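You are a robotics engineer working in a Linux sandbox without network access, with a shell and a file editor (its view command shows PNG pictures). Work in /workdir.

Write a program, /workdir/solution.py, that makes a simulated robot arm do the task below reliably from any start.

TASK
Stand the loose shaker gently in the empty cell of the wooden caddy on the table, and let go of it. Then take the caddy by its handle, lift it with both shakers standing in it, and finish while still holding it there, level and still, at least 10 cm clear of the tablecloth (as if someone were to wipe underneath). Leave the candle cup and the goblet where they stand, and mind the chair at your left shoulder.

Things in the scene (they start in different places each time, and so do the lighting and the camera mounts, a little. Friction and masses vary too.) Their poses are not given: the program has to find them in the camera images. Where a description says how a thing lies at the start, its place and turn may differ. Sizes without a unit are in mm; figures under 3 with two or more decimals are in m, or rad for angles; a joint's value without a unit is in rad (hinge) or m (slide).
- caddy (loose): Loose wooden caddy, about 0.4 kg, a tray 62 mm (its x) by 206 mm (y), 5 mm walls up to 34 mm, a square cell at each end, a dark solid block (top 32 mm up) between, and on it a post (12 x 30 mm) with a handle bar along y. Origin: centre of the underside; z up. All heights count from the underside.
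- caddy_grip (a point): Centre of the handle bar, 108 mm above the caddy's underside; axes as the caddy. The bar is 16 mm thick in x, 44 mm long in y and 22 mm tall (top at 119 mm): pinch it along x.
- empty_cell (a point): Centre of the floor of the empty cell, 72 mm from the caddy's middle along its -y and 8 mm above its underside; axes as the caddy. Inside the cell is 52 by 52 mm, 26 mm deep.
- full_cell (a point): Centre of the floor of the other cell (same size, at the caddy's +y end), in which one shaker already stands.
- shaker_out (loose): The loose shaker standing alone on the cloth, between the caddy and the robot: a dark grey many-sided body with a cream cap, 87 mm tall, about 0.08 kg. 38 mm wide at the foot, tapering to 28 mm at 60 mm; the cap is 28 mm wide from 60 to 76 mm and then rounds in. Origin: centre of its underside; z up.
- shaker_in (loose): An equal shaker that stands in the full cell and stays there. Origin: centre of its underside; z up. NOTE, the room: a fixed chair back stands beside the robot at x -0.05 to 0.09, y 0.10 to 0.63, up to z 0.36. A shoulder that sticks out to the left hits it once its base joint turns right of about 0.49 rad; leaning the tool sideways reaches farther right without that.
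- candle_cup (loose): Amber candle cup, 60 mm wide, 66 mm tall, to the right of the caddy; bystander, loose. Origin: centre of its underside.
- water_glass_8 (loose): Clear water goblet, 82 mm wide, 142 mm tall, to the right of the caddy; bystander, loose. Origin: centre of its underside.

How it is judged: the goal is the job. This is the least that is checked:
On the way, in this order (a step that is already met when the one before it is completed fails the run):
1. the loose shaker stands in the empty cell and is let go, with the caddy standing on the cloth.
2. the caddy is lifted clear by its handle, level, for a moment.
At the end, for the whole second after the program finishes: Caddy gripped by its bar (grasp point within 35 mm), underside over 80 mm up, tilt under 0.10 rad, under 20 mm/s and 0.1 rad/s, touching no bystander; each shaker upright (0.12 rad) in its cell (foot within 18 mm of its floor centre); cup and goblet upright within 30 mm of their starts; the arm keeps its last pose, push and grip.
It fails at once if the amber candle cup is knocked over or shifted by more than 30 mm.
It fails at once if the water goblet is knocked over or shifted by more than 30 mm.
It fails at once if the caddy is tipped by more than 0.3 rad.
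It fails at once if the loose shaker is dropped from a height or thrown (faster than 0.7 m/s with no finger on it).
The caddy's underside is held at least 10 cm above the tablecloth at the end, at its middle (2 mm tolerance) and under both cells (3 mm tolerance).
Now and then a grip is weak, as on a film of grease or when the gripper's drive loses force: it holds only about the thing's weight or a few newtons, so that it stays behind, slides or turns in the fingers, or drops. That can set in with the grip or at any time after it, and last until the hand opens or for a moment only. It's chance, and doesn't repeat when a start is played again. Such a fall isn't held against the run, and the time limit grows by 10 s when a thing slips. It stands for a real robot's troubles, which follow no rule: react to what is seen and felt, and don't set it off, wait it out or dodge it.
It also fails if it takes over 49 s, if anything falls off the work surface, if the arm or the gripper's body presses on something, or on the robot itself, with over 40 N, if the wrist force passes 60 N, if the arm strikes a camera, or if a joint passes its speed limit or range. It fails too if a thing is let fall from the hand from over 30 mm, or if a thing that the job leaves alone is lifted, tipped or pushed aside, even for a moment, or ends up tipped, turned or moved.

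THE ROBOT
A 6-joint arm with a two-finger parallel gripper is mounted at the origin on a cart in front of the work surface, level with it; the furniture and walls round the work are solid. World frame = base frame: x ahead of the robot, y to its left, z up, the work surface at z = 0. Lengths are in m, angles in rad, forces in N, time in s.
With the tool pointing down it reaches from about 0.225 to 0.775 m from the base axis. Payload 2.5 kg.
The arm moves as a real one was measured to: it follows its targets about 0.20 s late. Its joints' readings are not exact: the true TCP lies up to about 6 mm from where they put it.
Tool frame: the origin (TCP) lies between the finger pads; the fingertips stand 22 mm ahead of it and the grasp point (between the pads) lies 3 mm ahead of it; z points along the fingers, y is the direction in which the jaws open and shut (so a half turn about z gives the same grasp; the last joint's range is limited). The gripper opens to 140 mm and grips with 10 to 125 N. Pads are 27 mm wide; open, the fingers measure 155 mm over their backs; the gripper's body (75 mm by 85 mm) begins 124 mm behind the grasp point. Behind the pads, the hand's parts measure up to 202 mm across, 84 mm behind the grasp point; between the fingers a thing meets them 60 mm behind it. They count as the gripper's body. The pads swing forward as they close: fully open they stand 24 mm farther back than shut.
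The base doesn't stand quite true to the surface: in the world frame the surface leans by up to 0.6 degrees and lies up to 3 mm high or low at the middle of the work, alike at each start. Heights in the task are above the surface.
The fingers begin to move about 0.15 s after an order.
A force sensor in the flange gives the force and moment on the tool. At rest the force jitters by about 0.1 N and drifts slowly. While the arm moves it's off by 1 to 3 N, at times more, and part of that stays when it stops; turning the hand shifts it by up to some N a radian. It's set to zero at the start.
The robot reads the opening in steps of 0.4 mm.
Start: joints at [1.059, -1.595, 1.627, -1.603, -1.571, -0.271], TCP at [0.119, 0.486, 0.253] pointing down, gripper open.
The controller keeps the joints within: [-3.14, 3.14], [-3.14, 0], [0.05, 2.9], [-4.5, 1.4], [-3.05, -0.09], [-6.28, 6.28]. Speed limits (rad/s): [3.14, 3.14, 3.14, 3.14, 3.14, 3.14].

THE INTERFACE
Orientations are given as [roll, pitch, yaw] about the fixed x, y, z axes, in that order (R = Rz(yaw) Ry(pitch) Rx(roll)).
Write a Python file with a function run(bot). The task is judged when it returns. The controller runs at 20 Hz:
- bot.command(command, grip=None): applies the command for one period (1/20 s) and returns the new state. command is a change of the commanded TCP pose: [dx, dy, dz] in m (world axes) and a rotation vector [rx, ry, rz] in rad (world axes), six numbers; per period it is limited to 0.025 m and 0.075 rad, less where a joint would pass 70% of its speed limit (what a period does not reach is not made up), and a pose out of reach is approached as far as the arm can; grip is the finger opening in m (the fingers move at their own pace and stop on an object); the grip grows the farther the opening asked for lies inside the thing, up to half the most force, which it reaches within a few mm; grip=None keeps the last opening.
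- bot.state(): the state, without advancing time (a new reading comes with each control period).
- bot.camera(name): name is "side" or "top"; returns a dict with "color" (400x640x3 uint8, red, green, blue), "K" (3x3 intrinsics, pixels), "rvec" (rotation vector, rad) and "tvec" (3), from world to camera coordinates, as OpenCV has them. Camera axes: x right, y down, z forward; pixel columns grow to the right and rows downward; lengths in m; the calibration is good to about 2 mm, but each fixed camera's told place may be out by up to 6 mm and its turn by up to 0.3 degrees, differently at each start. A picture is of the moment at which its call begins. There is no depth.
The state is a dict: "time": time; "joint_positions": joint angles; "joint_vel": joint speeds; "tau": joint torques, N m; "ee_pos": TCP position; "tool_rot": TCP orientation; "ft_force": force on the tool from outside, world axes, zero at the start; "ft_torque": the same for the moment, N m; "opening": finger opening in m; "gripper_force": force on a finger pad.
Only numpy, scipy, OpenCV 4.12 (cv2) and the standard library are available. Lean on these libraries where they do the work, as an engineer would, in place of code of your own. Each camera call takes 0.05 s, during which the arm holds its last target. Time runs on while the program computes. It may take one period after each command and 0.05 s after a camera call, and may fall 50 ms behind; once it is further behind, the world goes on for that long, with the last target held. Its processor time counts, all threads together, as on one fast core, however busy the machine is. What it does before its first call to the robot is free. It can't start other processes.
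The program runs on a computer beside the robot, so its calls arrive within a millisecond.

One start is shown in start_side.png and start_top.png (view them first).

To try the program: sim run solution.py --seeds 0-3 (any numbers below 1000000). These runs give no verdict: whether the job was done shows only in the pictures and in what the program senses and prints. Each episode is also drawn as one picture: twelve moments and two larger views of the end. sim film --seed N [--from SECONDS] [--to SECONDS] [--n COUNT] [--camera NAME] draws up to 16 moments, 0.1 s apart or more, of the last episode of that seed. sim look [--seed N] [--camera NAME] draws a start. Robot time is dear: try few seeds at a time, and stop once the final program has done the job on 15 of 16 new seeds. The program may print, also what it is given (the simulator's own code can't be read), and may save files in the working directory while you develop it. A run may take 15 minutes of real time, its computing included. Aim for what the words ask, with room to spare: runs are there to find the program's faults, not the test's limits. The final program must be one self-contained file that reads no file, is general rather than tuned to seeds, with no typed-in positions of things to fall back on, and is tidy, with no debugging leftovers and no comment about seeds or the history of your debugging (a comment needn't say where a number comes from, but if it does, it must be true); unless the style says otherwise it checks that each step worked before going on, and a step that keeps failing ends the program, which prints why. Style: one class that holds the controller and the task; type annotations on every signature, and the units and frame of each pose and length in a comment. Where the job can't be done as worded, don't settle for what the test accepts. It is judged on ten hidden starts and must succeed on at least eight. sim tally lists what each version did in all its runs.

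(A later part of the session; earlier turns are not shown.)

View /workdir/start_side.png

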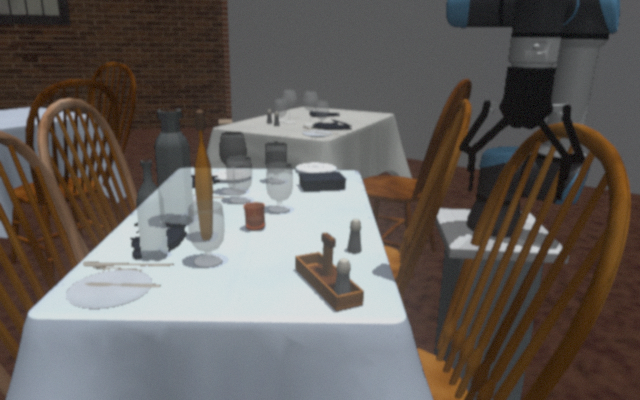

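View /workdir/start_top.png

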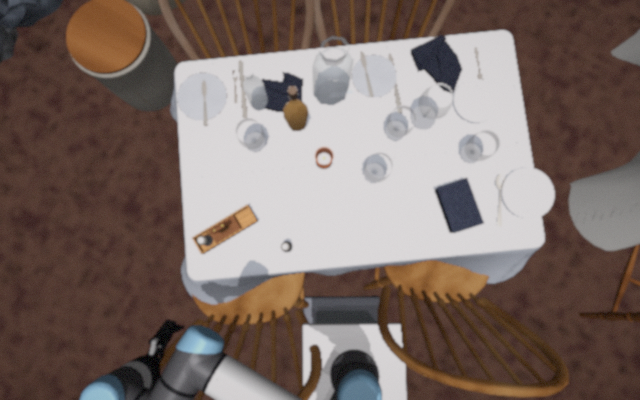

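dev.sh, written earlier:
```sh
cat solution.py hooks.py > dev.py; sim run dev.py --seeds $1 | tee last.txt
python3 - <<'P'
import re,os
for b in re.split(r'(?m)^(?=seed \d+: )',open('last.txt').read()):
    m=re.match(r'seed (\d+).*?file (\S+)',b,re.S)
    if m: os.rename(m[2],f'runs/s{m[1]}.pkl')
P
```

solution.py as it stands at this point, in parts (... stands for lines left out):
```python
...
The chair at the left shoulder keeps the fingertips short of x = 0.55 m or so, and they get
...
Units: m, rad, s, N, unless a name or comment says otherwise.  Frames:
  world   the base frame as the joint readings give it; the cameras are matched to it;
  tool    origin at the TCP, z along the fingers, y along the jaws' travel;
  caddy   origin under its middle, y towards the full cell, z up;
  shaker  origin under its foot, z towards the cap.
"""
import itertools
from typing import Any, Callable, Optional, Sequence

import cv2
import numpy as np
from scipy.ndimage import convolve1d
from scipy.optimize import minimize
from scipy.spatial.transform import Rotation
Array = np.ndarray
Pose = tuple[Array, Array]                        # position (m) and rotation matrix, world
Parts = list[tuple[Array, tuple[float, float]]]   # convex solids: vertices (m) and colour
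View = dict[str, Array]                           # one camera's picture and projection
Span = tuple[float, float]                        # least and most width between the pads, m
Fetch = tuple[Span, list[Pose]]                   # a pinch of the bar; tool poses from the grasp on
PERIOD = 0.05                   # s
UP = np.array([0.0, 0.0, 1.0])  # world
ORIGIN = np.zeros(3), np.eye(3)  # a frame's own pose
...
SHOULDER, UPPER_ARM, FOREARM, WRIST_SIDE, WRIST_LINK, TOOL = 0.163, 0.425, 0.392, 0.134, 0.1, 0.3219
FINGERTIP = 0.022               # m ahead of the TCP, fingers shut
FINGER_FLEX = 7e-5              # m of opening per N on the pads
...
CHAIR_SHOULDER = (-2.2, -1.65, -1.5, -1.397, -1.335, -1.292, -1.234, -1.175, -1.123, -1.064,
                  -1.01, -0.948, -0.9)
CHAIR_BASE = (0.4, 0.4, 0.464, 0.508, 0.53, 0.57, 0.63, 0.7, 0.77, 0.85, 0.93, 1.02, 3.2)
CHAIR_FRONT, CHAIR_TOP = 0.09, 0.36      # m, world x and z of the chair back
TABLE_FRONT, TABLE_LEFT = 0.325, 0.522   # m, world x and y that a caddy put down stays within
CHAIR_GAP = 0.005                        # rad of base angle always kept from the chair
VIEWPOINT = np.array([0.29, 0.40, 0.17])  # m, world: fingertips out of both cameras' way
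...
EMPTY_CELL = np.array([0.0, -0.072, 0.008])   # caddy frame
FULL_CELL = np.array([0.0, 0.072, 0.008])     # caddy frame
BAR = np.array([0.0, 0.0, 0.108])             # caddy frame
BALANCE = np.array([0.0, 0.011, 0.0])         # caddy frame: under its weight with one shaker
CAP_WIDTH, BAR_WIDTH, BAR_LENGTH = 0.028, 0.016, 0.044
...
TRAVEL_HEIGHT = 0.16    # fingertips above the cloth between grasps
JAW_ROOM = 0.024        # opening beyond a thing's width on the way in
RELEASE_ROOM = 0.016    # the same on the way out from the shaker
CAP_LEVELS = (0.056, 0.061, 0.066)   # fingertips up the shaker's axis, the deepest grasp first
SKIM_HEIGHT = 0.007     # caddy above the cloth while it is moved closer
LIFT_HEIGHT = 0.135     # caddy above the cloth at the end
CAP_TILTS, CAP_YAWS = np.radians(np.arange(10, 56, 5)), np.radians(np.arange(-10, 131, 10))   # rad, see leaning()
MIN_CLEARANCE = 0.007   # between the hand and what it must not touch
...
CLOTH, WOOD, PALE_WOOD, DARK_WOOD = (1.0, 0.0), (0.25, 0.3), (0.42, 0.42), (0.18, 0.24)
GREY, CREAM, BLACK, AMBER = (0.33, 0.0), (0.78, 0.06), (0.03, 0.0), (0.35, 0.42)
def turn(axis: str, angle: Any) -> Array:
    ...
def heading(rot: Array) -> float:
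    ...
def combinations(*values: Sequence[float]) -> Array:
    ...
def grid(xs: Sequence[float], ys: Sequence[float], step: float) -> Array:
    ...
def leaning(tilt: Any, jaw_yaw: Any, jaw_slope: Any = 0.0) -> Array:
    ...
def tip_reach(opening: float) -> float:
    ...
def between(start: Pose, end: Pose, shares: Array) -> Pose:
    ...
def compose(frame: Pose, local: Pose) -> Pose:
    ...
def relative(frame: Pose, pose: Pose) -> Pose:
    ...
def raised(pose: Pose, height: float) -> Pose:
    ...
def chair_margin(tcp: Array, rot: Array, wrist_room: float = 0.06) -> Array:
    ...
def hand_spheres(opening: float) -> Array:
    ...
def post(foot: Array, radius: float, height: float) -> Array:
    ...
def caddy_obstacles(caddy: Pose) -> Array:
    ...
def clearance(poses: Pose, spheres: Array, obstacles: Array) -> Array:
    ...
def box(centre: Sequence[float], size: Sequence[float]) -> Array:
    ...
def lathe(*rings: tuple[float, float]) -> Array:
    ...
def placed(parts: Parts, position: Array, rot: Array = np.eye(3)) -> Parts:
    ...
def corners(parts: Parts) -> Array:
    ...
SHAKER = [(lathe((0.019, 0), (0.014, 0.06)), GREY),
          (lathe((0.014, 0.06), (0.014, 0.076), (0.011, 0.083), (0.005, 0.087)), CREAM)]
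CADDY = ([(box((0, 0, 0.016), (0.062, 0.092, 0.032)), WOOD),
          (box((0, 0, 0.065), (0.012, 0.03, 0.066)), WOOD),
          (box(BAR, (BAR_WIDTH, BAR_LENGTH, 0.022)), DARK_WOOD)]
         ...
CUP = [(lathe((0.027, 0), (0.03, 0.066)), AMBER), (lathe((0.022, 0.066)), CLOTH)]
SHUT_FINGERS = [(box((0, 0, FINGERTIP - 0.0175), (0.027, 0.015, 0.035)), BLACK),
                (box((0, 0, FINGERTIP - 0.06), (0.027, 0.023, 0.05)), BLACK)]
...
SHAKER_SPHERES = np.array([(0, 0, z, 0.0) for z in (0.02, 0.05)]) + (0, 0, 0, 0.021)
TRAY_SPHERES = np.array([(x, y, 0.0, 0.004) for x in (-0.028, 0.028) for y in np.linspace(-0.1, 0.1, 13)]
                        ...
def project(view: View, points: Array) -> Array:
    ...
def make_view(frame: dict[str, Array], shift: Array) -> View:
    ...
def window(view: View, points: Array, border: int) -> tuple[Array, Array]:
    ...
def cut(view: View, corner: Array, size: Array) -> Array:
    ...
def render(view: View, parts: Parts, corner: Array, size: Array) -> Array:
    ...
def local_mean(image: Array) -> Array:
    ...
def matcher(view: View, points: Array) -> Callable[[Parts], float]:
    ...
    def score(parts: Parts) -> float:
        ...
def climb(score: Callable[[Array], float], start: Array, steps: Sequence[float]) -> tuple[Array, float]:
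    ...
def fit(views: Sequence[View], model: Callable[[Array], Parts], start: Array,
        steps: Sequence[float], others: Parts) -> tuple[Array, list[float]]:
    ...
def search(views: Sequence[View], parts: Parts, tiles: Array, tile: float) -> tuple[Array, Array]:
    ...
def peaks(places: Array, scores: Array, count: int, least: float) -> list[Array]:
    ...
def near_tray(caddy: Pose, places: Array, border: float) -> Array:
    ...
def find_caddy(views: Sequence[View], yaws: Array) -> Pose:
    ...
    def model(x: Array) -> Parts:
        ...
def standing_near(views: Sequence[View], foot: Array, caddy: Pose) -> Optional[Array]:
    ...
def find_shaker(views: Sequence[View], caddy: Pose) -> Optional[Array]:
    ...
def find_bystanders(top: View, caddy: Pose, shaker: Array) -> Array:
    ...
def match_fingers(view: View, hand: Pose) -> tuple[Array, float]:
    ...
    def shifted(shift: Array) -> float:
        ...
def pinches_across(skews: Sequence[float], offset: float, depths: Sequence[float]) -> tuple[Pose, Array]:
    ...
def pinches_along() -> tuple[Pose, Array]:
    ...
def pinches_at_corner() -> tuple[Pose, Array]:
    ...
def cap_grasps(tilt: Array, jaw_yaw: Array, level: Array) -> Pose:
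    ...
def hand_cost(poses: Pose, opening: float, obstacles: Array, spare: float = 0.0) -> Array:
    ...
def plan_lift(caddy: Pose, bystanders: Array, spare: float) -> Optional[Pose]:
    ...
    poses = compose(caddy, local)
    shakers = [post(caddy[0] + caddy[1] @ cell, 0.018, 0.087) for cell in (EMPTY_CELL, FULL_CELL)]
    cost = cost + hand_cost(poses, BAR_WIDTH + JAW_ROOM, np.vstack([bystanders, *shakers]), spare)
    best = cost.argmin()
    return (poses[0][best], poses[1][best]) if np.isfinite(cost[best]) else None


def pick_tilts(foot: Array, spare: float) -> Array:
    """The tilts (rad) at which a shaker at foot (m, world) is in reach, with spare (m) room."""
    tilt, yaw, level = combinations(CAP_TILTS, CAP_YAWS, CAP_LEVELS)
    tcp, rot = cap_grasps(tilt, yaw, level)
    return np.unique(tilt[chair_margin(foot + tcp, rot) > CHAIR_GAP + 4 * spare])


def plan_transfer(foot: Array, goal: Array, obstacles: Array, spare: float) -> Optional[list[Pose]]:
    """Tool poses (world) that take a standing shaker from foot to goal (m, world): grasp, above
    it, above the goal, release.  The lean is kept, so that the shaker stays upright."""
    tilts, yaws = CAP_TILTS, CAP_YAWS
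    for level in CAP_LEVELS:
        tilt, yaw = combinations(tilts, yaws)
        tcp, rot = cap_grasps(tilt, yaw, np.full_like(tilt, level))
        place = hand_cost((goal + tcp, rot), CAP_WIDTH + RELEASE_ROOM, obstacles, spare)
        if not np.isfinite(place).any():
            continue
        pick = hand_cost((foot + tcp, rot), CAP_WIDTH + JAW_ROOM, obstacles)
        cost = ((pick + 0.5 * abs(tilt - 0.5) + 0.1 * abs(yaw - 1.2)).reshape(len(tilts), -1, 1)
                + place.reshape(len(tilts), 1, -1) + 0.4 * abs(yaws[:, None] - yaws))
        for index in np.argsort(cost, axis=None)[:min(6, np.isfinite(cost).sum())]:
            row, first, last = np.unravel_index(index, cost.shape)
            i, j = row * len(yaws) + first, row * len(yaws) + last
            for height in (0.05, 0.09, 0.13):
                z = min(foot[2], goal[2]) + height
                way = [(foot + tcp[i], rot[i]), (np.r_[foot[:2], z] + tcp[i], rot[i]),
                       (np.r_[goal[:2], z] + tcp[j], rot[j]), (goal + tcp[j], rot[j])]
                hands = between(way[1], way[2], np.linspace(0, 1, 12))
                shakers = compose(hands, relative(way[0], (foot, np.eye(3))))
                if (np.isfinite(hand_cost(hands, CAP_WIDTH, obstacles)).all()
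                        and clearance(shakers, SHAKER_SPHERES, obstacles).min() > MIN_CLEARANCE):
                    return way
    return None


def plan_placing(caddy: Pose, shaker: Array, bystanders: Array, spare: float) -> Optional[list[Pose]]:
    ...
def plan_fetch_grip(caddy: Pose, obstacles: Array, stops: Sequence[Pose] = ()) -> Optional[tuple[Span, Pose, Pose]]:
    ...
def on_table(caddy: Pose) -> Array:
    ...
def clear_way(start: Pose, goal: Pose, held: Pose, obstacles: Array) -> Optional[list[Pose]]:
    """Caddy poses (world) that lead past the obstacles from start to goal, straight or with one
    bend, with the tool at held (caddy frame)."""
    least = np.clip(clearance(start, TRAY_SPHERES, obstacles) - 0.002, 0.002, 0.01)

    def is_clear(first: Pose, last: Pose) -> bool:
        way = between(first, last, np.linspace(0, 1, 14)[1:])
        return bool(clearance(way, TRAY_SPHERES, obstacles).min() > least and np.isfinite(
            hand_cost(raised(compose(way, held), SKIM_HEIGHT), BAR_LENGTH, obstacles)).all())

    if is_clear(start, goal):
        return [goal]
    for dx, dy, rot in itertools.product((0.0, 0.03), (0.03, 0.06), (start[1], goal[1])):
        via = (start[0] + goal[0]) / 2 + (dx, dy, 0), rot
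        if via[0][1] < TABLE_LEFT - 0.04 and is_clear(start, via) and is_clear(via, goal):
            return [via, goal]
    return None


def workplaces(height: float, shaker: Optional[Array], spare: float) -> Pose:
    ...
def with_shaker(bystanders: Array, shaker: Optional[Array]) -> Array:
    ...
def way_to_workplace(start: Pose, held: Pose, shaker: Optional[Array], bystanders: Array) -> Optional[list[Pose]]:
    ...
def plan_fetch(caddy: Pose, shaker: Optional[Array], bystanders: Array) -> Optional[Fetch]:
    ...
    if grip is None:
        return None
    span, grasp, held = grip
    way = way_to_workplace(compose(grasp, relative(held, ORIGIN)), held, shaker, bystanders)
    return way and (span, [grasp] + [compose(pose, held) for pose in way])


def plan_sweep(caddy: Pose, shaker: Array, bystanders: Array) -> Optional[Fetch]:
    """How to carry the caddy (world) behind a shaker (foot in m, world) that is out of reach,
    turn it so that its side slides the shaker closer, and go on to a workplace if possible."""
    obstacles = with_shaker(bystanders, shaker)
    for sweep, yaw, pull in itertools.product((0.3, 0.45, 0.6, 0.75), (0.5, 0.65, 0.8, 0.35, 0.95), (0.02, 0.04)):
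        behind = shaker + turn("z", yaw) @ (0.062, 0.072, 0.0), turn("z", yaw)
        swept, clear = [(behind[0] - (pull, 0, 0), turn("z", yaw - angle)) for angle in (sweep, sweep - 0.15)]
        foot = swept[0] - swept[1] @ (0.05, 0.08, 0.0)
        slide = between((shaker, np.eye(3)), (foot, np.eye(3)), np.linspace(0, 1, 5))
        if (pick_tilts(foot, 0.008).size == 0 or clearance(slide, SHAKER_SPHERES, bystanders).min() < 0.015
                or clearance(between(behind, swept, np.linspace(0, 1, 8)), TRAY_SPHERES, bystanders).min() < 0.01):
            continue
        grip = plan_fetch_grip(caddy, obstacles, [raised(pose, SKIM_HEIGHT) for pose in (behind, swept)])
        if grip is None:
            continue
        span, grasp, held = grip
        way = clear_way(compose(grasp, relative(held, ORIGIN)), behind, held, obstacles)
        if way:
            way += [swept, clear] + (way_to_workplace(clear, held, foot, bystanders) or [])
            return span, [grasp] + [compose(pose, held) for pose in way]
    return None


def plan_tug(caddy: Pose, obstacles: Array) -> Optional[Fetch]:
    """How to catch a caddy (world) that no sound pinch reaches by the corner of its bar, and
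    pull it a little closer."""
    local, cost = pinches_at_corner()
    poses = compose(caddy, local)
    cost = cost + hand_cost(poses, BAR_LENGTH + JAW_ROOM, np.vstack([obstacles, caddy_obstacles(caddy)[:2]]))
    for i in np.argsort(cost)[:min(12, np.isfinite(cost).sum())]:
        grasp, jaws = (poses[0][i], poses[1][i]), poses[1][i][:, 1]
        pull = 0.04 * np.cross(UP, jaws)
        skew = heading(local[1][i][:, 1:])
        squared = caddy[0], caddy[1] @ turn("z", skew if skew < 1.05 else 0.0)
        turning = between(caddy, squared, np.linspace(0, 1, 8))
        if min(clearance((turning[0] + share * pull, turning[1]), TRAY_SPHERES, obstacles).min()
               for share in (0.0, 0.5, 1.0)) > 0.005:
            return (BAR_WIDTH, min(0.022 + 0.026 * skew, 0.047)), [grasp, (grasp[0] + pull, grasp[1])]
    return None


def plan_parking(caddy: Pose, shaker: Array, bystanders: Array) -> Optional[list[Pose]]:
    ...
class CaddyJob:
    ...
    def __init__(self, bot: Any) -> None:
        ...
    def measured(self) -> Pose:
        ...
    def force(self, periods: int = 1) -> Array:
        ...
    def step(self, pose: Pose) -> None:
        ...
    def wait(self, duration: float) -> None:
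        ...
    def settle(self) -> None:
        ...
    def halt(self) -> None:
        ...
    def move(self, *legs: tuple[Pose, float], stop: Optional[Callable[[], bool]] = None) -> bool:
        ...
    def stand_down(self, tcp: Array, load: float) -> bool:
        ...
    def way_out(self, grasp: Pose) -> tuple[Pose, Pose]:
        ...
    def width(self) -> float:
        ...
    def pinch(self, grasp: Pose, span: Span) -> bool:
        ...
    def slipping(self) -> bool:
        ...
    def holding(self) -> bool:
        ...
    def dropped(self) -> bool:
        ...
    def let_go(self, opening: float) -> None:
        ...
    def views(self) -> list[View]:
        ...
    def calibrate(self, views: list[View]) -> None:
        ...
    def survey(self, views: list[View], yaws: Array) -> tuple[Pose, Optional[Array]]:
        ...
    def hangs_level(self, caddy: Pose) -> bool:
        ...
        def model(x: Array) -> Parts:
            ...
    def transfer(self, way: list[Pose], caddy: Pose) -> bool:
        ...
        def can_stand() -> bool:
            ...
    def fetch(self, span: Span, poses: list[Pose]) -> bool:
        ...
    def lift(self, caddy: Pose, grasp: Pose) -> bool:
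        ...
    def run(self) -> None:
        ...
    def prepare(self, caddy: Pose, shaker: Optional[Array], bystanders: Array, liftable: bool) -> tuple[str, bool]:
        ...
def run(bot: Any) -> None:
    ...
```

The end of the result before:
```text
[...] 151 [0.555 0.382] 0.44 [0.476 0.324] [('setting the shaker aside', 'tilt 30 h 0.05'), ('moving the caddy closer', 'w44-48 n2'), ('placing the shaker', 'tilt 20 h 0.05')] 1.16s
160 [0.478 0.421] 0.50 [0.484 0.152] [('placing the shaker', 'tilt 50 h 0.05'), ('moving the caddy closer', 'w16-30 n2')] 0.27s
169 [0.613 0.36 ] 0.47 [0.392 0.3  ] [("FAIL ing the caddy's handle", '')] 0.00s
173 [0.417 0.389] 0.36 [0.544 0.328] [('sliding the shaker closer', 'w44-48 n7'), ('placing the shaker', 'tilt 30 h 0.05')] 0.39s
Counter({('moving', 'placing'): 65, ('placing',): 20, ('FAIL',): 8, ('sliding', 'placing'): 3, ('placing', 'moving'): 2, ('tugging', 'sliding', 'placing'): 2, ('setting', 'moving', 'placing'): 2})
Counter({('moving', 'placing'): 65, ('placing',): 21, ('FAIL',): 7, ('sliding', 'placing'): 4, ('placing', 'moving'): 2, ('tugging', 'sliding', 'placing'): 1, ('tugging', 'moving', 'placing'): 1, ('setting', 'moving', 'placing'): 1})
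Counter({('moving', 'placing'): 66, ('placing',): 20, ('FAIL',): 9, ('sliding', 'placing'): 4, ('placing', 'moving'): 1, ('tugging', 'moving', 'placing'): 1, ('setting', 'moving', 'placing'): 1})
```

```bash
cd /workdir; bash dev.sh 11,12,13,135
```

```text
seed 11: ran (33.32 s, 0.62 s of it while the program computed)
  peaks (forces smoothed over 0.04 s; joint_speed as a share of its limit): {'wrist_N': 8.2, 'joint_speed': 0.42}
  printed:
    2.20 calibrate ([array([-3.169, -0.008]), array([-0.1419,  4.1764])], array([0.3881, 0.386 , 0.1775]))
        fit [0.5213 0.2115] [237. 284.]
    2.20 survey (array([0.4807, 0.4029, 0.0025]), -0.149, array([0.5213, 0.2115, 0.0025]))
    file runs/r11713295.pkl
    5.51 pinch (True, array([44., 49.]), 'got 48.5 61N', 'z', array([ 0.4 , -0.47, -0.79]), 'F', array([-2.9,  2.5,  7.6]))
    13.26 stand_down (True, 'dz -0.5')
        fit [0.4969 0.2089] [365. 280.]
    15.61 survey (array([0.4133, 0.3601, 0.0028]), 0.27, array([0.4969, 0.2089, 0.0028]))
    19.04 pinch (True, array([28., 28.]), 'got 27.1 63N', 'z', array([ 0.41, -0.49, -0.77]), 'F', array([-1.3,  2.2,  3.3]))
    23.39 stand_down (True, 'dz 0.7')
        fit [0.4335 0.2914] [249. 318.]
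    26.14 survey (array([0.4139, 0.3603, 0.0029]), 0.272, None)
    29.68 pinch (True, array([16., 16.]), 'got 18.6 61N', 'z', array([ 0.05, -0.18, -0.98]), 'F', array([-0. , -0.4,  3.5]))
        fit [-0.0024  0.0122] [2659.]
    31.77 hangs_level (np.True_, np.float64(7.33))
    Done: the caddy is held up with both shakers in it.
    32.02 end
seed 12: ran (13.21 s, 0.51 s of it while the program computed)
  peaks (forces smoothed over 0.04 s; joint_speed as a share of its limit): {'wrist_N': 5.54, 'joint_speed': 0.45}
  printed:
    2.20 calibrate ([array([0.2135, 1.3854]), array([-1.0833,  1.1667])], array([0.4281, 0.366 , 0.1775]))
        fit [0.5418 0.2327] [607. 287.]
    2.20 survey (array([0.567 , 0.384 , 0.0036]), 0.217, array([0.5418, 0.2327, 0.0036]))
    file runs/r10145105.pkl
    6.08 pinch (True, array([16., 47.]), 'got 42.9 61N', 'z', array([ 0.62, -0.25, -0.74]), 'F', array([-0.3,  0.3,  4.2]))
    9.07 stand_down (True, 'dz 1.1')
        fit [0.5431 0.2327] [298. 297.]
    11.53 survey (array([0.5295, 0.3998, 0.0034]), 0.226, array([0.5431, 0.2327, 0.0034]))
    11.53 end
    Stopped: the chair keeps the arm from reaching the loose shaker.
seed 13: stopped at 49.00 s: out of time (49.0 s, 1.37 s of it while the program computed)
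  peaks (forces smoothed over 0.04 s; joint_speed as a share of its limit): {'wrist_N': 11.74, 'joint_speed': 0.45}
  printed:
    2.20 calibrate ([array([1.6171, 0.7483]), array([-0.8973, -0.1274])], array([0.4281, 0.366 , 0.1775]))
        fit [0.5415 0.2063] [642. 292.]
    2.20 survey (array([0.5711, 0.3768, 0.0036]), 0.528, array([0.5415, 0.2063, 0.0036]))
    file runs/r13877702.pkl
    5.91 pinch (True, array([16., 40.]), 'got 17.5 57N', 'z', array([ 0.63, -0.23, -0.74]), 'F', array([1.2, 0.5, 3.2]))
    8.91 stand_down (True, 'dz 1.5')
        fit [0.5421 0.2056] [440. 298.]
    11.31 survey (array([0.5419, 0.3878, 0.003 ]), 1.103, array([0.5421, 0.2056, 0.003 ]))
    14.55 pinch (True, array([16., 16.]), 'got 17.5 62N', 'z', array([ 0.51, -0.26, -0.82]), 'F', array([ 0.6, -0.1,  1.1]))
    20.95 stand_down (True, 'dz 0.1')
        fit [0.5099 0.1905] [630. 286.]
    23.45 survey (array([0.4147, 0.3896, 0.003 ]), 0.393, array([0.5099, 0.1905, 0.003 ]))
    26.91 pinch (True, array([44., 49.]), 'got 48.0 61N', 'z', array([ 0.48, -0.26, -0.84]), 'F', array([-2.2, -1.6, 11.8]))
    35.21 stand_down (True, 'dz 1.7')
        fit [0.4896 0.1852] [603. 287.]
    37.61 survey (array([0.414 , 0.3912, 0.0032]), 0.398, array([0.4896, 0.1852, 0.0032]))
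    41.20 pinch (True, array([16., 16.]), 'got 18.2 61N', 'z', array([ 0.02, -0.05, -1.  ]), 'F', array([ 0.3, -1.5,  3.6]))
    43.90 stand_down (True, 'dz 0.6')
        fit [0.4893 0.1856] [624. 282.]
    46.45 survey (array([0.4154, 0.4046, 0.003 ]), 0.53, array([0.4893, 0.1856, 0.003 ]))
    48.97 end
seed 135: ran (42.24 s, 0.84 s of it while the program computed)
  peaks (forces smoothed over 0.04 s; joint_speed as a share of its limit): {'wrist_N': 6.54, 'joint_speed': 0.53}
  printed:
    2.20 calibrate ([array([1.2893, 4.0144]), array([0.7077, 2.363 ])], array([0.4681, 0.396 , 0.1775]))
        fit [0.5357 0.2042] [630. 280.]
    2.20 survey (array([0.4567, 0.3601, 0.0025]), 1.251, array([0.5357, 0.2042, 0.0025]))
    file runs/r10379168.pkl
    6.62 pinch (True, array([44., 50.]), 'got 48.1 61N', 'z', array([ 0.54,  0.04, -0.84]), 'F', array([ 0.4, -1.9,  1.9]))
    13.57 stand_down (True, 'dz 1.4')
        fit [0.5005 0.1923] [640. 279.]
    15.92 survey (array([0.4162, 0.3581, 0.0021]), 0.266, array([0.5005, 0.1923, 0.0021]))
    19.51 pinch (True, array([16., 16.]), 'got 18.2 61N', 'z', array([ 0.03, -0.12, -0.99]), 'F', array([-1.7, -0.3,  2.2]))
    22.26 stand_down (True, 'dz 0.9')
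        fit [0.5   0.192] [581. 275.]
    24.86 survey (array([0.4297, 0.3745, 0.0026]), 0.399, array([0.5   , 0.192 , 0.0026]))
    28.36 pinch (True, array([28., 28.]), 'got 27.8 62N', 'z', array([ 0.54, -0.45, -0.71]), 'F', array([-0.9, -1.8,  1.3]))
    32.81 stand_down (True, 'dz 0.7')
        fit [0.4553 0.3093] [430. 264.]
    35.21 survey (array([0.4297, 0.375 , 0.0026]), 0.401, None)
    38.59 pinch (True, array([16., 16.]), 'got 18.6 61N', 'z', array([ 0.1 , -0.24, -0.97]), 'F', array([-0.7, -0.6,  2.3]))
        fit [-0.0011  0.0089] [3106.]
    40.69 hangs_level (np.True_, np.float64(6.25))
    Done: the caddy is held up with both shakers in it.
    40.94 end
seed 11 drawn, picture: /workdir/pics/film_43_11.png
seed 12 drawn, picture: /workdir/pics/film_43_12.png
seed 13 drawn, picture: /workdir/pics/film_43_13.png
seed 135 drawn, picture: /workdir/pics/film_43_135.png
4 run
```

```bash
cd /workdir; python3 - <<'E'
t=open('solution.py').read()
def rep(a,b):
    global t
    assert a in t,a
    t=t.replace(a,b)
def sec(a,b,new):
    global t
    i=t.index(a); j=t.index(b,i); t=t[:i]+new+t[j:]
sec("def plan_sweep","def plan_tug",'''def slid_by(caddy: Pose, foot: Array) -> Array:
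    """The places (m, world) of a shaker at foot as the caddy's -x side pushes it, one for each
    of the caddy's poses (world).  Being round, it moves square to that side."""
    feet = []
    for centre, rot in zip(*caddy):
        across, along, _ = (foot - centre) @ rot
        if abs(along) < 0.095:
            foot = foot - max(across + 0.05, 0.0) * rot[:, 0]
        feet.append(foot)
    return np.array(feet)


def plan_sweep(caddy: Pose, shaker: Array, bystanders: Array) -> Optional[Fetch]:
    """How to carry the caddy (world) behind a shaker (foot in m, world) that is out of reach,
    slide the shaker closer with its side, and go on to a workplace if possible."""
    obstacles = with_shaker(bystanders, shaker)
    for yaw, along in itertools.product((0.5, 0.35, 0.65, 0.8, 0.95), (0.072, 0.082)):
        behind = shaker + turn("z", yaw) @ (0.061, along, 0.0), turn("z", yaw)
        grip = plan_fetch_grip(caddy, obstacles, [raised(behind, SKIM_HEIGHT)])
        if grip is None:
            continue
        span, grasp, held = grip
        way = clear_way(compose(grasp, relative(held, ORIGIN)), behind, held, obstacles)
        if way is None:
            continue
        for pull, end_yaw in itertools.product((0.03, 0.045, 0.06, 0.075), (0.3, 0.15, 0.0, -0.15)):
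            swept = behind[0] - (pull, 0.012, 0.0), turn("z", end_yaw)
            sweep = between(behind, swept, np.linspace(0, 1, 16))
            feet = slid_by(sweep, shaker)
            if (chair_margin(*raised(compose(sweep, held), SKIM_HEIGHT)).min() > CHAIR_GAP
                    and clearance(sweep, TRAY_SPHERES, bystanders).min() > 0.01
                    and clearance((feet, np.eye(3)), SHAKER_SPHERES, bystanders).min() > 0.015
                    and (pick_tilts(feet[-1], 0.012) < 0.65).any()):
                clear = swept[0] + (0.012, 0.012, 0.0), swept[1]
                way += [swept, clear] + (way_to_workplace(clear, held, feet[-1], bystanders) or [])
                return span, [grasp] + [compose(pose, held) for pose in way]
    return None


''')
rep("pull = 0.04 * np.cross","pull = 0.05 * np.cross")
open('solution.py','w').write(t)
t=open('tp.py').read()
sec("            i=[i for","    key=","""            i=[i for i in range(len(cs)-1) if np.linalg.norm(cs[i+1][0]-cs[i][0]-(.012,.012,0))<.004][0]; j.sh=slid_by(between(cs[i-1],cs[i],np.linspace(0,1,16)),j.sh)[-1]; o[-1]+=(j.sh[:2],)
""")
open('tp.py','w').write(t)
E
python3 tp.py | grep -v FAIL; cat > t2.py <<'E'
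from solution import *
import time
np.set_printoptions(precision=3,suppress=True)
by=np.vstack([post(np.array([.74,.31,0]),.044,.142),post(np.array([.48,.03,0]),.044,.142)])
for c,y,s in (((0.5295, 0.3998, 0.0034), 0.226,(0.5431, 0.2327, 0.0034)),((0.517, 0.405, 0.0034), 0.226,(0.5431, 0.2327, 0.0034)),((0.5419, 0.3878, 0.003),1.103,(0.5421, 0.2056, 0.003)),((0.4567, 0.3601, 0.0025), 1.251,(0.5357, 0.2042, 0.0025))):
    t=time.time();C=(np.array(c),turn('z',y)); r=plan_sweep(C,np.array(s),by)
    print(r and r[0],time.time()-t)
    if r:
        held=relative(C,r[1][0])
        for p in r[1]: k=compose(p,relative(held,ORIGIN)); print('   ',k[0],round(heading(k[1]),2))
# how general is it: far shakers with random caddies
rng=np.random.default_rng(0);n=0;ok=0
for i in range(400):
    s=np.r_[rng.uniform(.48,.555),rng.uniform(.13,.33),.003]; C=(np.r_[rng.uniform(.43,.55),rng.uniform(.33,.43),.003],turn('z',rng.uniform(-.15,1.25)))
    if pick_tilts(s,0).size or near_tray(C,s,.04): continue
    n+=1; r=plan_sweep(C,s,by); ok+=r is not None
    if r is None: print('no',C[0],round(heading(C[1]),2),s)
    if n==50: break
print(ok,n)
E
python3 t2.py
```

```text
[ 0.     0.765 -0.644]
0 [0.53  0.409] 0.13 [0.454 0.35 ] [('placing the shaker', 'tilt 40 h 0.05'), ('moving the caddy closer', 'w44-44 n2')] 0.83s
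12 [0.565 0.389] 0.21 [0.54  0.237] [('tugging the caddy closer', 'w16-47 n2'), ('sliding the shaker closer', 'w44-49 n7', array([0.429, 0.229])), ('placing the shaker', 'tilt 30 h 0.05')] 0.23s
129 [0.459 0.263] 1.21 [0.488 0.148] [('sliding the shaker closer', 'w16-16 n6', array([0.347, 0.144])), ('placing the shaker', 'tilt 25 h 0.05')] 0.43s
145 [0.527 0.423] 0.59 [0.44  0.404] [('setting the shaker aside', 'tilt 30 h 0.05'), ('moving the caddy closer', 'w44-47 n2'), ('placing the shaker', 'tilt 20 h 0.05')] 0.49s
151 [0.555 0.382] 0.44 [0.476 0.324] [('setting the shaker aside', 'tilt 30 h 0.05'), ('moving the caddy closer', 'w44-48 n2'), ('placing the shaker', 'tilt 20 h 0.05')] 1.14s
160 [0.478 0.421] 0.50 [0.484 0.152] [('placing the shaker', 'tilt 50 h 0.05'), ('moving the caddy closer', 'w16-30 n2')] 0.30s
(0.044, np.float64(0.04899389549713501)) 0.23389625549316406
    [0.529 0.4   0.003] 0.23
    [0.543 0.397 0.003] 0.5
    [0.557 0.334 0.003] 0.5
    [0.512 0.322 0.003] -0.15
    [0.524 0.334 0.003] -0.15
    [0.462 0.422 0.003] 0.13
    [0.4   0.39  0.003] 0.13
(0.044, np.float64(0.04899389549713501)) 0.22352242469787598
    [0.517 0.405 0.003] 0.23
    [0.537 0.399 0.003] 0.5
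    [0.557 0.334 0.003] 0.5
    [0.512 0.322 0.003] -0.15
    [0.524 0.334 0.003] -0.15
    [0.462 0.422 0.003] 0.13
    [0.4   0.39  0.003] 0.13
None 0.24066376686096191
None 0.3459446430206299
no [0.518 0.384 0.003] 1.16 [0.548 0.251 0.003]
no [0.533 0.333 0.003] 0.87 [0.541 0.131 0.003]
no [0.505 0.338 0.003] 1.02 [0.547 0.175 0.003]
no [0.535 0.336 0.003] 0.32 [0.539 0.178 0.003]
no [0.543 0.367 0.003] -0.0 [0.53  0.17  0.003]
no [0.547 0.419 0.003] 1.0 [0.552 0.16  0.003]
no [0.526 0.422 0.003] 0.22 [0.516 0.176 0.003]
no [0.516 0.332 0.003] 0.91 [0.526 0.136 0.003]
no [0.529 0.372 0.003] 1.01 [0.548 0.139 0.003]
no [0.447 0.397 0.003] 0.85 [0.545 0.179 0.003]
no [0.523 0.428 0.003] 0.68 [0.523 0.131 0.003]
no [0.439 0.337 0.003] 1.07 [0.549 0.155 0.003]
no [0.527 0.379 0.003] 1.23 [0.523 0.169 0.003]
no [0.522 0.387 0.003] -0.02 [0.533 0.189 0.003]
no [0.542 0.398 0.003] 1.0 [0.524 0.155 0.003]
no [0.491 0.332 0.003] 0.08 [0.551 0.17  0.003]
no [0.501 0.4   0.003] 0.04 [0.549 0.16  0.003]
no [0.472 0.382 0.003] 0.45 [0.534 0.147 0.003]
no [0.486 0.412 0.003] 0.8 [0.542 0.208 0.003]
no [0.53  0.347 0.003] 0.67 [0.554 0.183 0.003]
no [0.548 0.387 0.003] 1.23 [0.552 0.273 0.003]
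no [0.547 0.397 0.003] 0.59 [0.532 0.169 0.003]
no [0.454 0.394 0.003] 0.95 [0.547 0.14  0.003]
no [0.444 0.381 0.003] 0.99 [0.526 0.168 0.003]
no [0.496 0.349 0.003] -0.06 [0.496 0.145 0.003]
no [0.547 0.42  0.003] 1.19 [0.516 0.167 0.003]
24 50
```

```bash
cd /workdir; python3 - <<'E'
t=open('solution.py').read()
def rep(a,b):
    global t
    assert a in t,a
    t=t.replace(a,b)
rep("(pick_tilts(feet[-1], 0.012) < 0.65).any()):","pick_tilts(feet[-1], 0.009).size and feet[-1][0] > TABLE_FRONT + 0.07):")
rep("itertools.product((0.03, 0.045, 0.06, 0.075), (0.3, 0.15, 0.0, -0.15)):","itertools.product((0.03, 0.045, 0.06, 0.075, 0.09), (0.6, 0.45, 0.3, 0.15, 0.0)):")
open('solution.py','w').write(t)
E
python3 tp.py | grep -E "slid|shaker', ''"; python3 t2.py
```

```text
12 [0.565 0.389] 0.21 [0.54  0.237] [('tugging the caddy closer', 'w16-47 n2'), ('sliding the shaker closer', 'w44-49 n7', array([0.493, 0.223])), ('placing the shaker', 'tilt 35 h 0.05')] 0.22s
13 [0.574 0.381] 0.53 [0.545 0.209] [('tugging the caddy closer', 'w16-44 n2'), ('sliding the shaker closer', 'w44-50 n6', array([0.404, 0.205])), ('placing the shaker', 'tilt 25 h 0.05')] 0.41s
129 [0.459 0.263] 1.21 [0.488 0.148] [('sliding the shaker closer', 'w16-16 n5', array([0.454, 0.131])), ('placing the shaker', 'tilt 45 h 0.05')] 0.23s
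135 [0.463 0.364] 1.24 [0.54  0.208] [('sliding the shaker closer', 'w44-50 n6', array([0.399, 0.204])), ('placing the shaker', 'tilt 25 h 0.05')] 0.44s
173 [0.417 0.389] 0.36 [0.544 0.328] [('FAIL ching the loose shaker', '')] 0.00s
Counter({('moving', 'placing'): 65, ('placing',): 20, ('FAIL',): 9, ('placing', 'moving'): 2, ('tugging', 'sliding', 'placing'): 2, ('sliding', 'placing'): 2, ('setting', 'moving', 'placing'): 2})
(0.044, np.float64(0.04899389549713501)) 0.47078752517700195
    [0.529 0.4   0.003] 0.23
    [0.536 0.397 0.003] 0.65
    [0.542 0.335 0.003] 0.65
    [0.452 0.323 0.003] -0.0
    [0.464 0.335 0.003] -0.0
    [0.425 0.422 0.003] -0.0
    [0.385 0.39  0.003] -0.0
(0.044, np.float64(0.04899389549713501)) 0.358351469039917
    [0.517 0.405 0.003] 0.23
    [0.533 0.396 0.003] 0.65
    [0.548 0.327 0.003] 0.65
    [0.518 0.315 0.003] 0.3
    [0.53  0.327 0.003] 0.3
    [0.473 0.388 0.003] 0.3
    [0.415 0.39  0.003] 0.39
(0.044, np.float64(0.04966541882401059)) 0.2485954761505127
    [0.542 0.388 0.003] 1.1
    [0.541 0.308 0.003] 0.65
    [0.451 0.296 0.003] 0.0
    [0.463 0.308 0.003] 0.0
    [0.432 0.364 0.003] 0.0
    [0.4   0.36  0.003] 0.0
None 0.6842737197875977
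no [0.435 0.332 0.003] 0.99 [0.528 0.184 0.003]
no [0.533 0.333 0.003] 0.87 [0.541 0.131 0.003]
no [0.505 0.338 0.003] 1.02 [0.547 0.175 0.003]
no [0.535 0.336 0.003] 0.32 [0.539 0.178 0.003]
no [0.543 0.367 0.003] -0.0 [0.53  0.17  0.003]
no [0.547 0.419 0.003] 1.0 [0.552 0.16  0.003]
no [0.526 0.422 0.003] 0.22 [0.516 0.176 0.003]
no [0.516 0.332 0.003] 0.91 [0.526 0.136 0.003]
no [0.529 0.372 0.003] 1.01 [0.548 0.139 0.003]
no [0.447 0.397 0.003] 0.85 [0.545 0.179 0.003]
no [0.523 0.428 0.003] 0.68 [0.523 0.131 0.003]
no [0.439 0.337 0.003] 1.07 [0.549 0.155 0.003]
no [0.527 0.379 0.003] 1.23 [0.523 0.169 0.003]
no [0.522 0.387 0.003] -0.02 [0.533 0.189 0.003]
no [0.487 0.373 0.003] 0.44 [0.509 0.145 0.003]
no [0.542 0.398 0.003] 1.0 [0.524 0.155 0.003]
no [0.491 0.332 0.003] 0.08 [0.551 0.17  0.003]
no [0.501 0.4   0.003] 0.04 [0.549 0.16  0.003]
no [0.472 0.382 0.003] 0.45 [0.534 0.147 0.003]
no [0.53  0.347 0.003] 0.67 [0.554 0.183 0.003]
no [0.548 0.387 0.003] 1.23 [0.552 0.273 0.003]
no [0.523 0.347 0.003] 0.66 [0.52  0.175 0.003]
no [0.547 0.397 0.003] 0.59 [0.532 0.169 0.003]
no [0.454 0.394 0.003] 0.95 [0.547 0.14  0.003]
no [0.444 0.381 0.003] 0.99 [0.526 0.168 0.003]
no [0.496 0.349 0.003] -0.06 [0.496 0.145 0.003]
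no [0.547 0.42  0.003] 1.19 [0.516 0.167 0.003]
23 50
```

```bash
cd /workdir; python3 - <<'E'
t=open('solution.py').read()
def rep(a,b):
    global t
    assert a in t,a
    t=t.replace(a,b)
def sec(a,b,new):
    global t
    i=t.index(a); j=t.index(b,i); t=t[:i]+new+t[j:]
sec("def plan_sweep","def plan_tug",'''def sweeps(shaker: Array, bystanders: Array) -> Iterator[tuple[Pose, Array]]:
    """Caddy motions (stacks of poses, world) that slide a shaker (foot in m, world) well into
    reach and touch nothing else, each with the place (m) where the shaker ends up."""
    for yaw, along in itertools.product((0.5, 0.65, 0.8, 0.35, 0.95), (0.072, 0.082)):
        behind = shaker + turn("z", yaw) @ (0.061, along, 0.0), turn("z", yaw)
        for pull in (0.02, 0.04, 0.06, 0.08):
            for angle in (0.3, 0.45, 0.6, 0.75, 0.9):
                swept = behind[0] - (pull, 0.012, 0.0), turn("z", yaw - angle)
                sweep = between(behind, swept, np.linspace(0, 1, 12))
                feet = slid_by(sweep, shaker)
                if pick_tilts(feet[-1], 0.008).size:
                    if (clearance(sweep, TRAY_SPHERES, bystanders).min() > 0.01 and feet[-1][0] > TABLE_FRONT + 0.07
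                            and clearance((feet, np.eye(3)), SHAKER_SPHERES, bystanders).min() > 0.015):
                        yield sweep, feet[-1]
                    break


def plan_sweep(caddy: Pose, shaker: Array, bystanders: Array) -> Optional[Fetch]:
    """How to carry the caddy (world) behind a shaker (foot in m, world) that is out of reach,
    slide the shaker closer with its side, and go on to a workplace if possible."""
    obstacles = with_shaker(bystanders, shaker)
    for sweep, foot in sweeps(shaker, bystanders):
        stops = list(zip(*sweep))
        grip = plan_fetch_grip(caddy, obstacles, [raised(stop, SKIM_HEIGHT) for stop in stops[::3]])
        if grip is None:
            continue
        span, grasp, held = grip
        way = clear_way(compose(grasp, relative(held, ORIGIN)), stops[0], held, obstacles)
        if way:
            clear = stops[-1][0] + (0.01, 0.012, 0.0), stops[-1][1]
            way += [stops[-1], clear] + (way_to_workplace(clear, held, foot, bystanders) or [])
            return span, [grasp] + [compose(pose, held) for pose in way]
    return None


''')
rep("Callable, Optional","Callable, Iterator, Optional")
rep("(0.0, 0.03), (0.03, 0.06), (start[1], goal[1])","(0.0, 0.03), (0.03, 0.06, 0.075), (start[1], goal[1])")
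rep("via[0][1] < TABLE_LEFT - 0.04","via[0][1] < TABLE_LEFT - 0.035")
sec("def pick_tilts","def plan_transfer",'''def pick_tilts(foot: Array, spare: float) -> Array:
    """The tilts (rad) at which a shaker at foot (m, world) is in reach, with spare (m) room."""
    tilt, yaw = combinations(CAP_TILTS, CAP_YAWS)
    tcp, rot = cap_grasps(tilt, yaw, np.full_like(tilt, CAP_LEVELS[-1]))
    return np.unique(tilt[chair_margin(foot + tcp, rot) > CHAIR_GAP + 4 * spare])


''')
open('solution.py','w').write(t)
E
sed -i 's/(.012,.012,0)/(.01,.012,0)/' tp.py; python3 tp.py | grep -E "slid|shaker', ''"; python3 t2.py | grep -v "^    "
```

```text
12 [0.565 0.389] 0.21 [0.54  0.237] [('tugging the caddy closer', 'w16-47 n2'), ('sliding the shaker closer', 'w44-49 n7', array([0.494, 0.227])), ('placing the shaker', 'tilt 35 h 0.05')] 0.19s
13 [0.574 0.381] 0.53 [0.545 0.209] [('tugging the caddy closer', 'w16-44 n2'), ('sliding the shaker closer', 'w44-50 n4', array([0.405, 0.212])), ('moving the caddy closer', 'w44-44 n3'), ('placing the shaker', 'tilt 25 h 0.05')] 1.93s
129 [0.459 0.263] 1.21 [0.488 0.148] [('sliding the shaker closer', 'w16-16 n4', array([0.434, 0.127])), ('setting the shaker aside', 'tilt 45 h 0.05'), ('moving the caddy closer', 'w16-16 n3'), ('placing the shaker', 'tilt 20 h 0.05')] 1.02s
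135 [0.463 0.364] 1.24 [0.54  0.208] [('sliding the shaker closer', 'w44-50 n4', array([0.506, 0.192])), ('FAIL the caddy within reach', '')] 1.97s
173 [0.417 0.389] 0.36 [0.544 0.328] [('sliding the shaker closer', 'w44-48 n7', array([0.514, 0.307])), ('placing the shaker', 'tilt 30 h 0.05')] 0.80s
Counter({('moving', 'placing'): 66, ('placing',): 20, ('FAIL',): 8, ('placing', 'moving'): 2, ('tugging', 'sliding', 'placing'): 1, ('tugging', 'sliding', 'moving', 'placing'): 1, ('sliding', 'setting', 'moving', 'placing'): 1, ('sliding', 'FAIL'): 1, ('setting', 'moving', 'placing'): 1, ('sliding', 'placing'): 1})
(0.044, np.float64(0.04899389549713501)) 1.4783093929290771
(0.044, np.float64(0.04899389549713501)) 1.6730074882507324
(0.044, np.float64(0.04966541882401059)) 2.066901922225952
(0.044, np.float64(0.04966541882401059)) 0.6109464168548584
no [0.533 0.333 0.003] 0.87 [0.541 0.131 0.003]
no [0.535 0.336 0.003] 0.32 [0.539 0.178 0.003]
no [0.543 0.367 0.003] -0.0 [0.53  0.17  0.003]
no [0.547 0.419 0.003] 1.0 [0.552 0.16  0.003]
no [0.526 0.422 0.003] 0.22 [0.516 0.176 0.003]
no [0.516 0.332 0.003] 0.91 [0.526 0.136 0.003]
no [0.529 0.372 0.003] 1.01 [0.548 0.139 0.003]
no [0.523 0.428 0.003] 0.68 [0.523 0.131 0.003]
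no [0.439 0.337 0.003] 1.07 [0.549 0.155 0.003]
no [0.522 0.387 0.003] -0.02 [0.533 0.189 0.003]
no [0.491 0.332 0.003] 0.08 [0.551 0.17  0.003]
no [0.501 0.4   0.003] 0.04 [0.549 0.16  0.003]
no [0.472 0.382 0.003] 0.45 [0.534 0.147 0.003]
no [0.53  0.347 0.003] 0.67 [0.554 0.183 0.003]
no [0.547 0.397 0.003] 0.59 [0.532 0.169 0.003]
no [0.454 0.394 0.003] 0.95 [0.547 0.14  0.003]
no [0.496 0.349 0.003] -0.06 [0.496 0.145 0.003]
33 50
```

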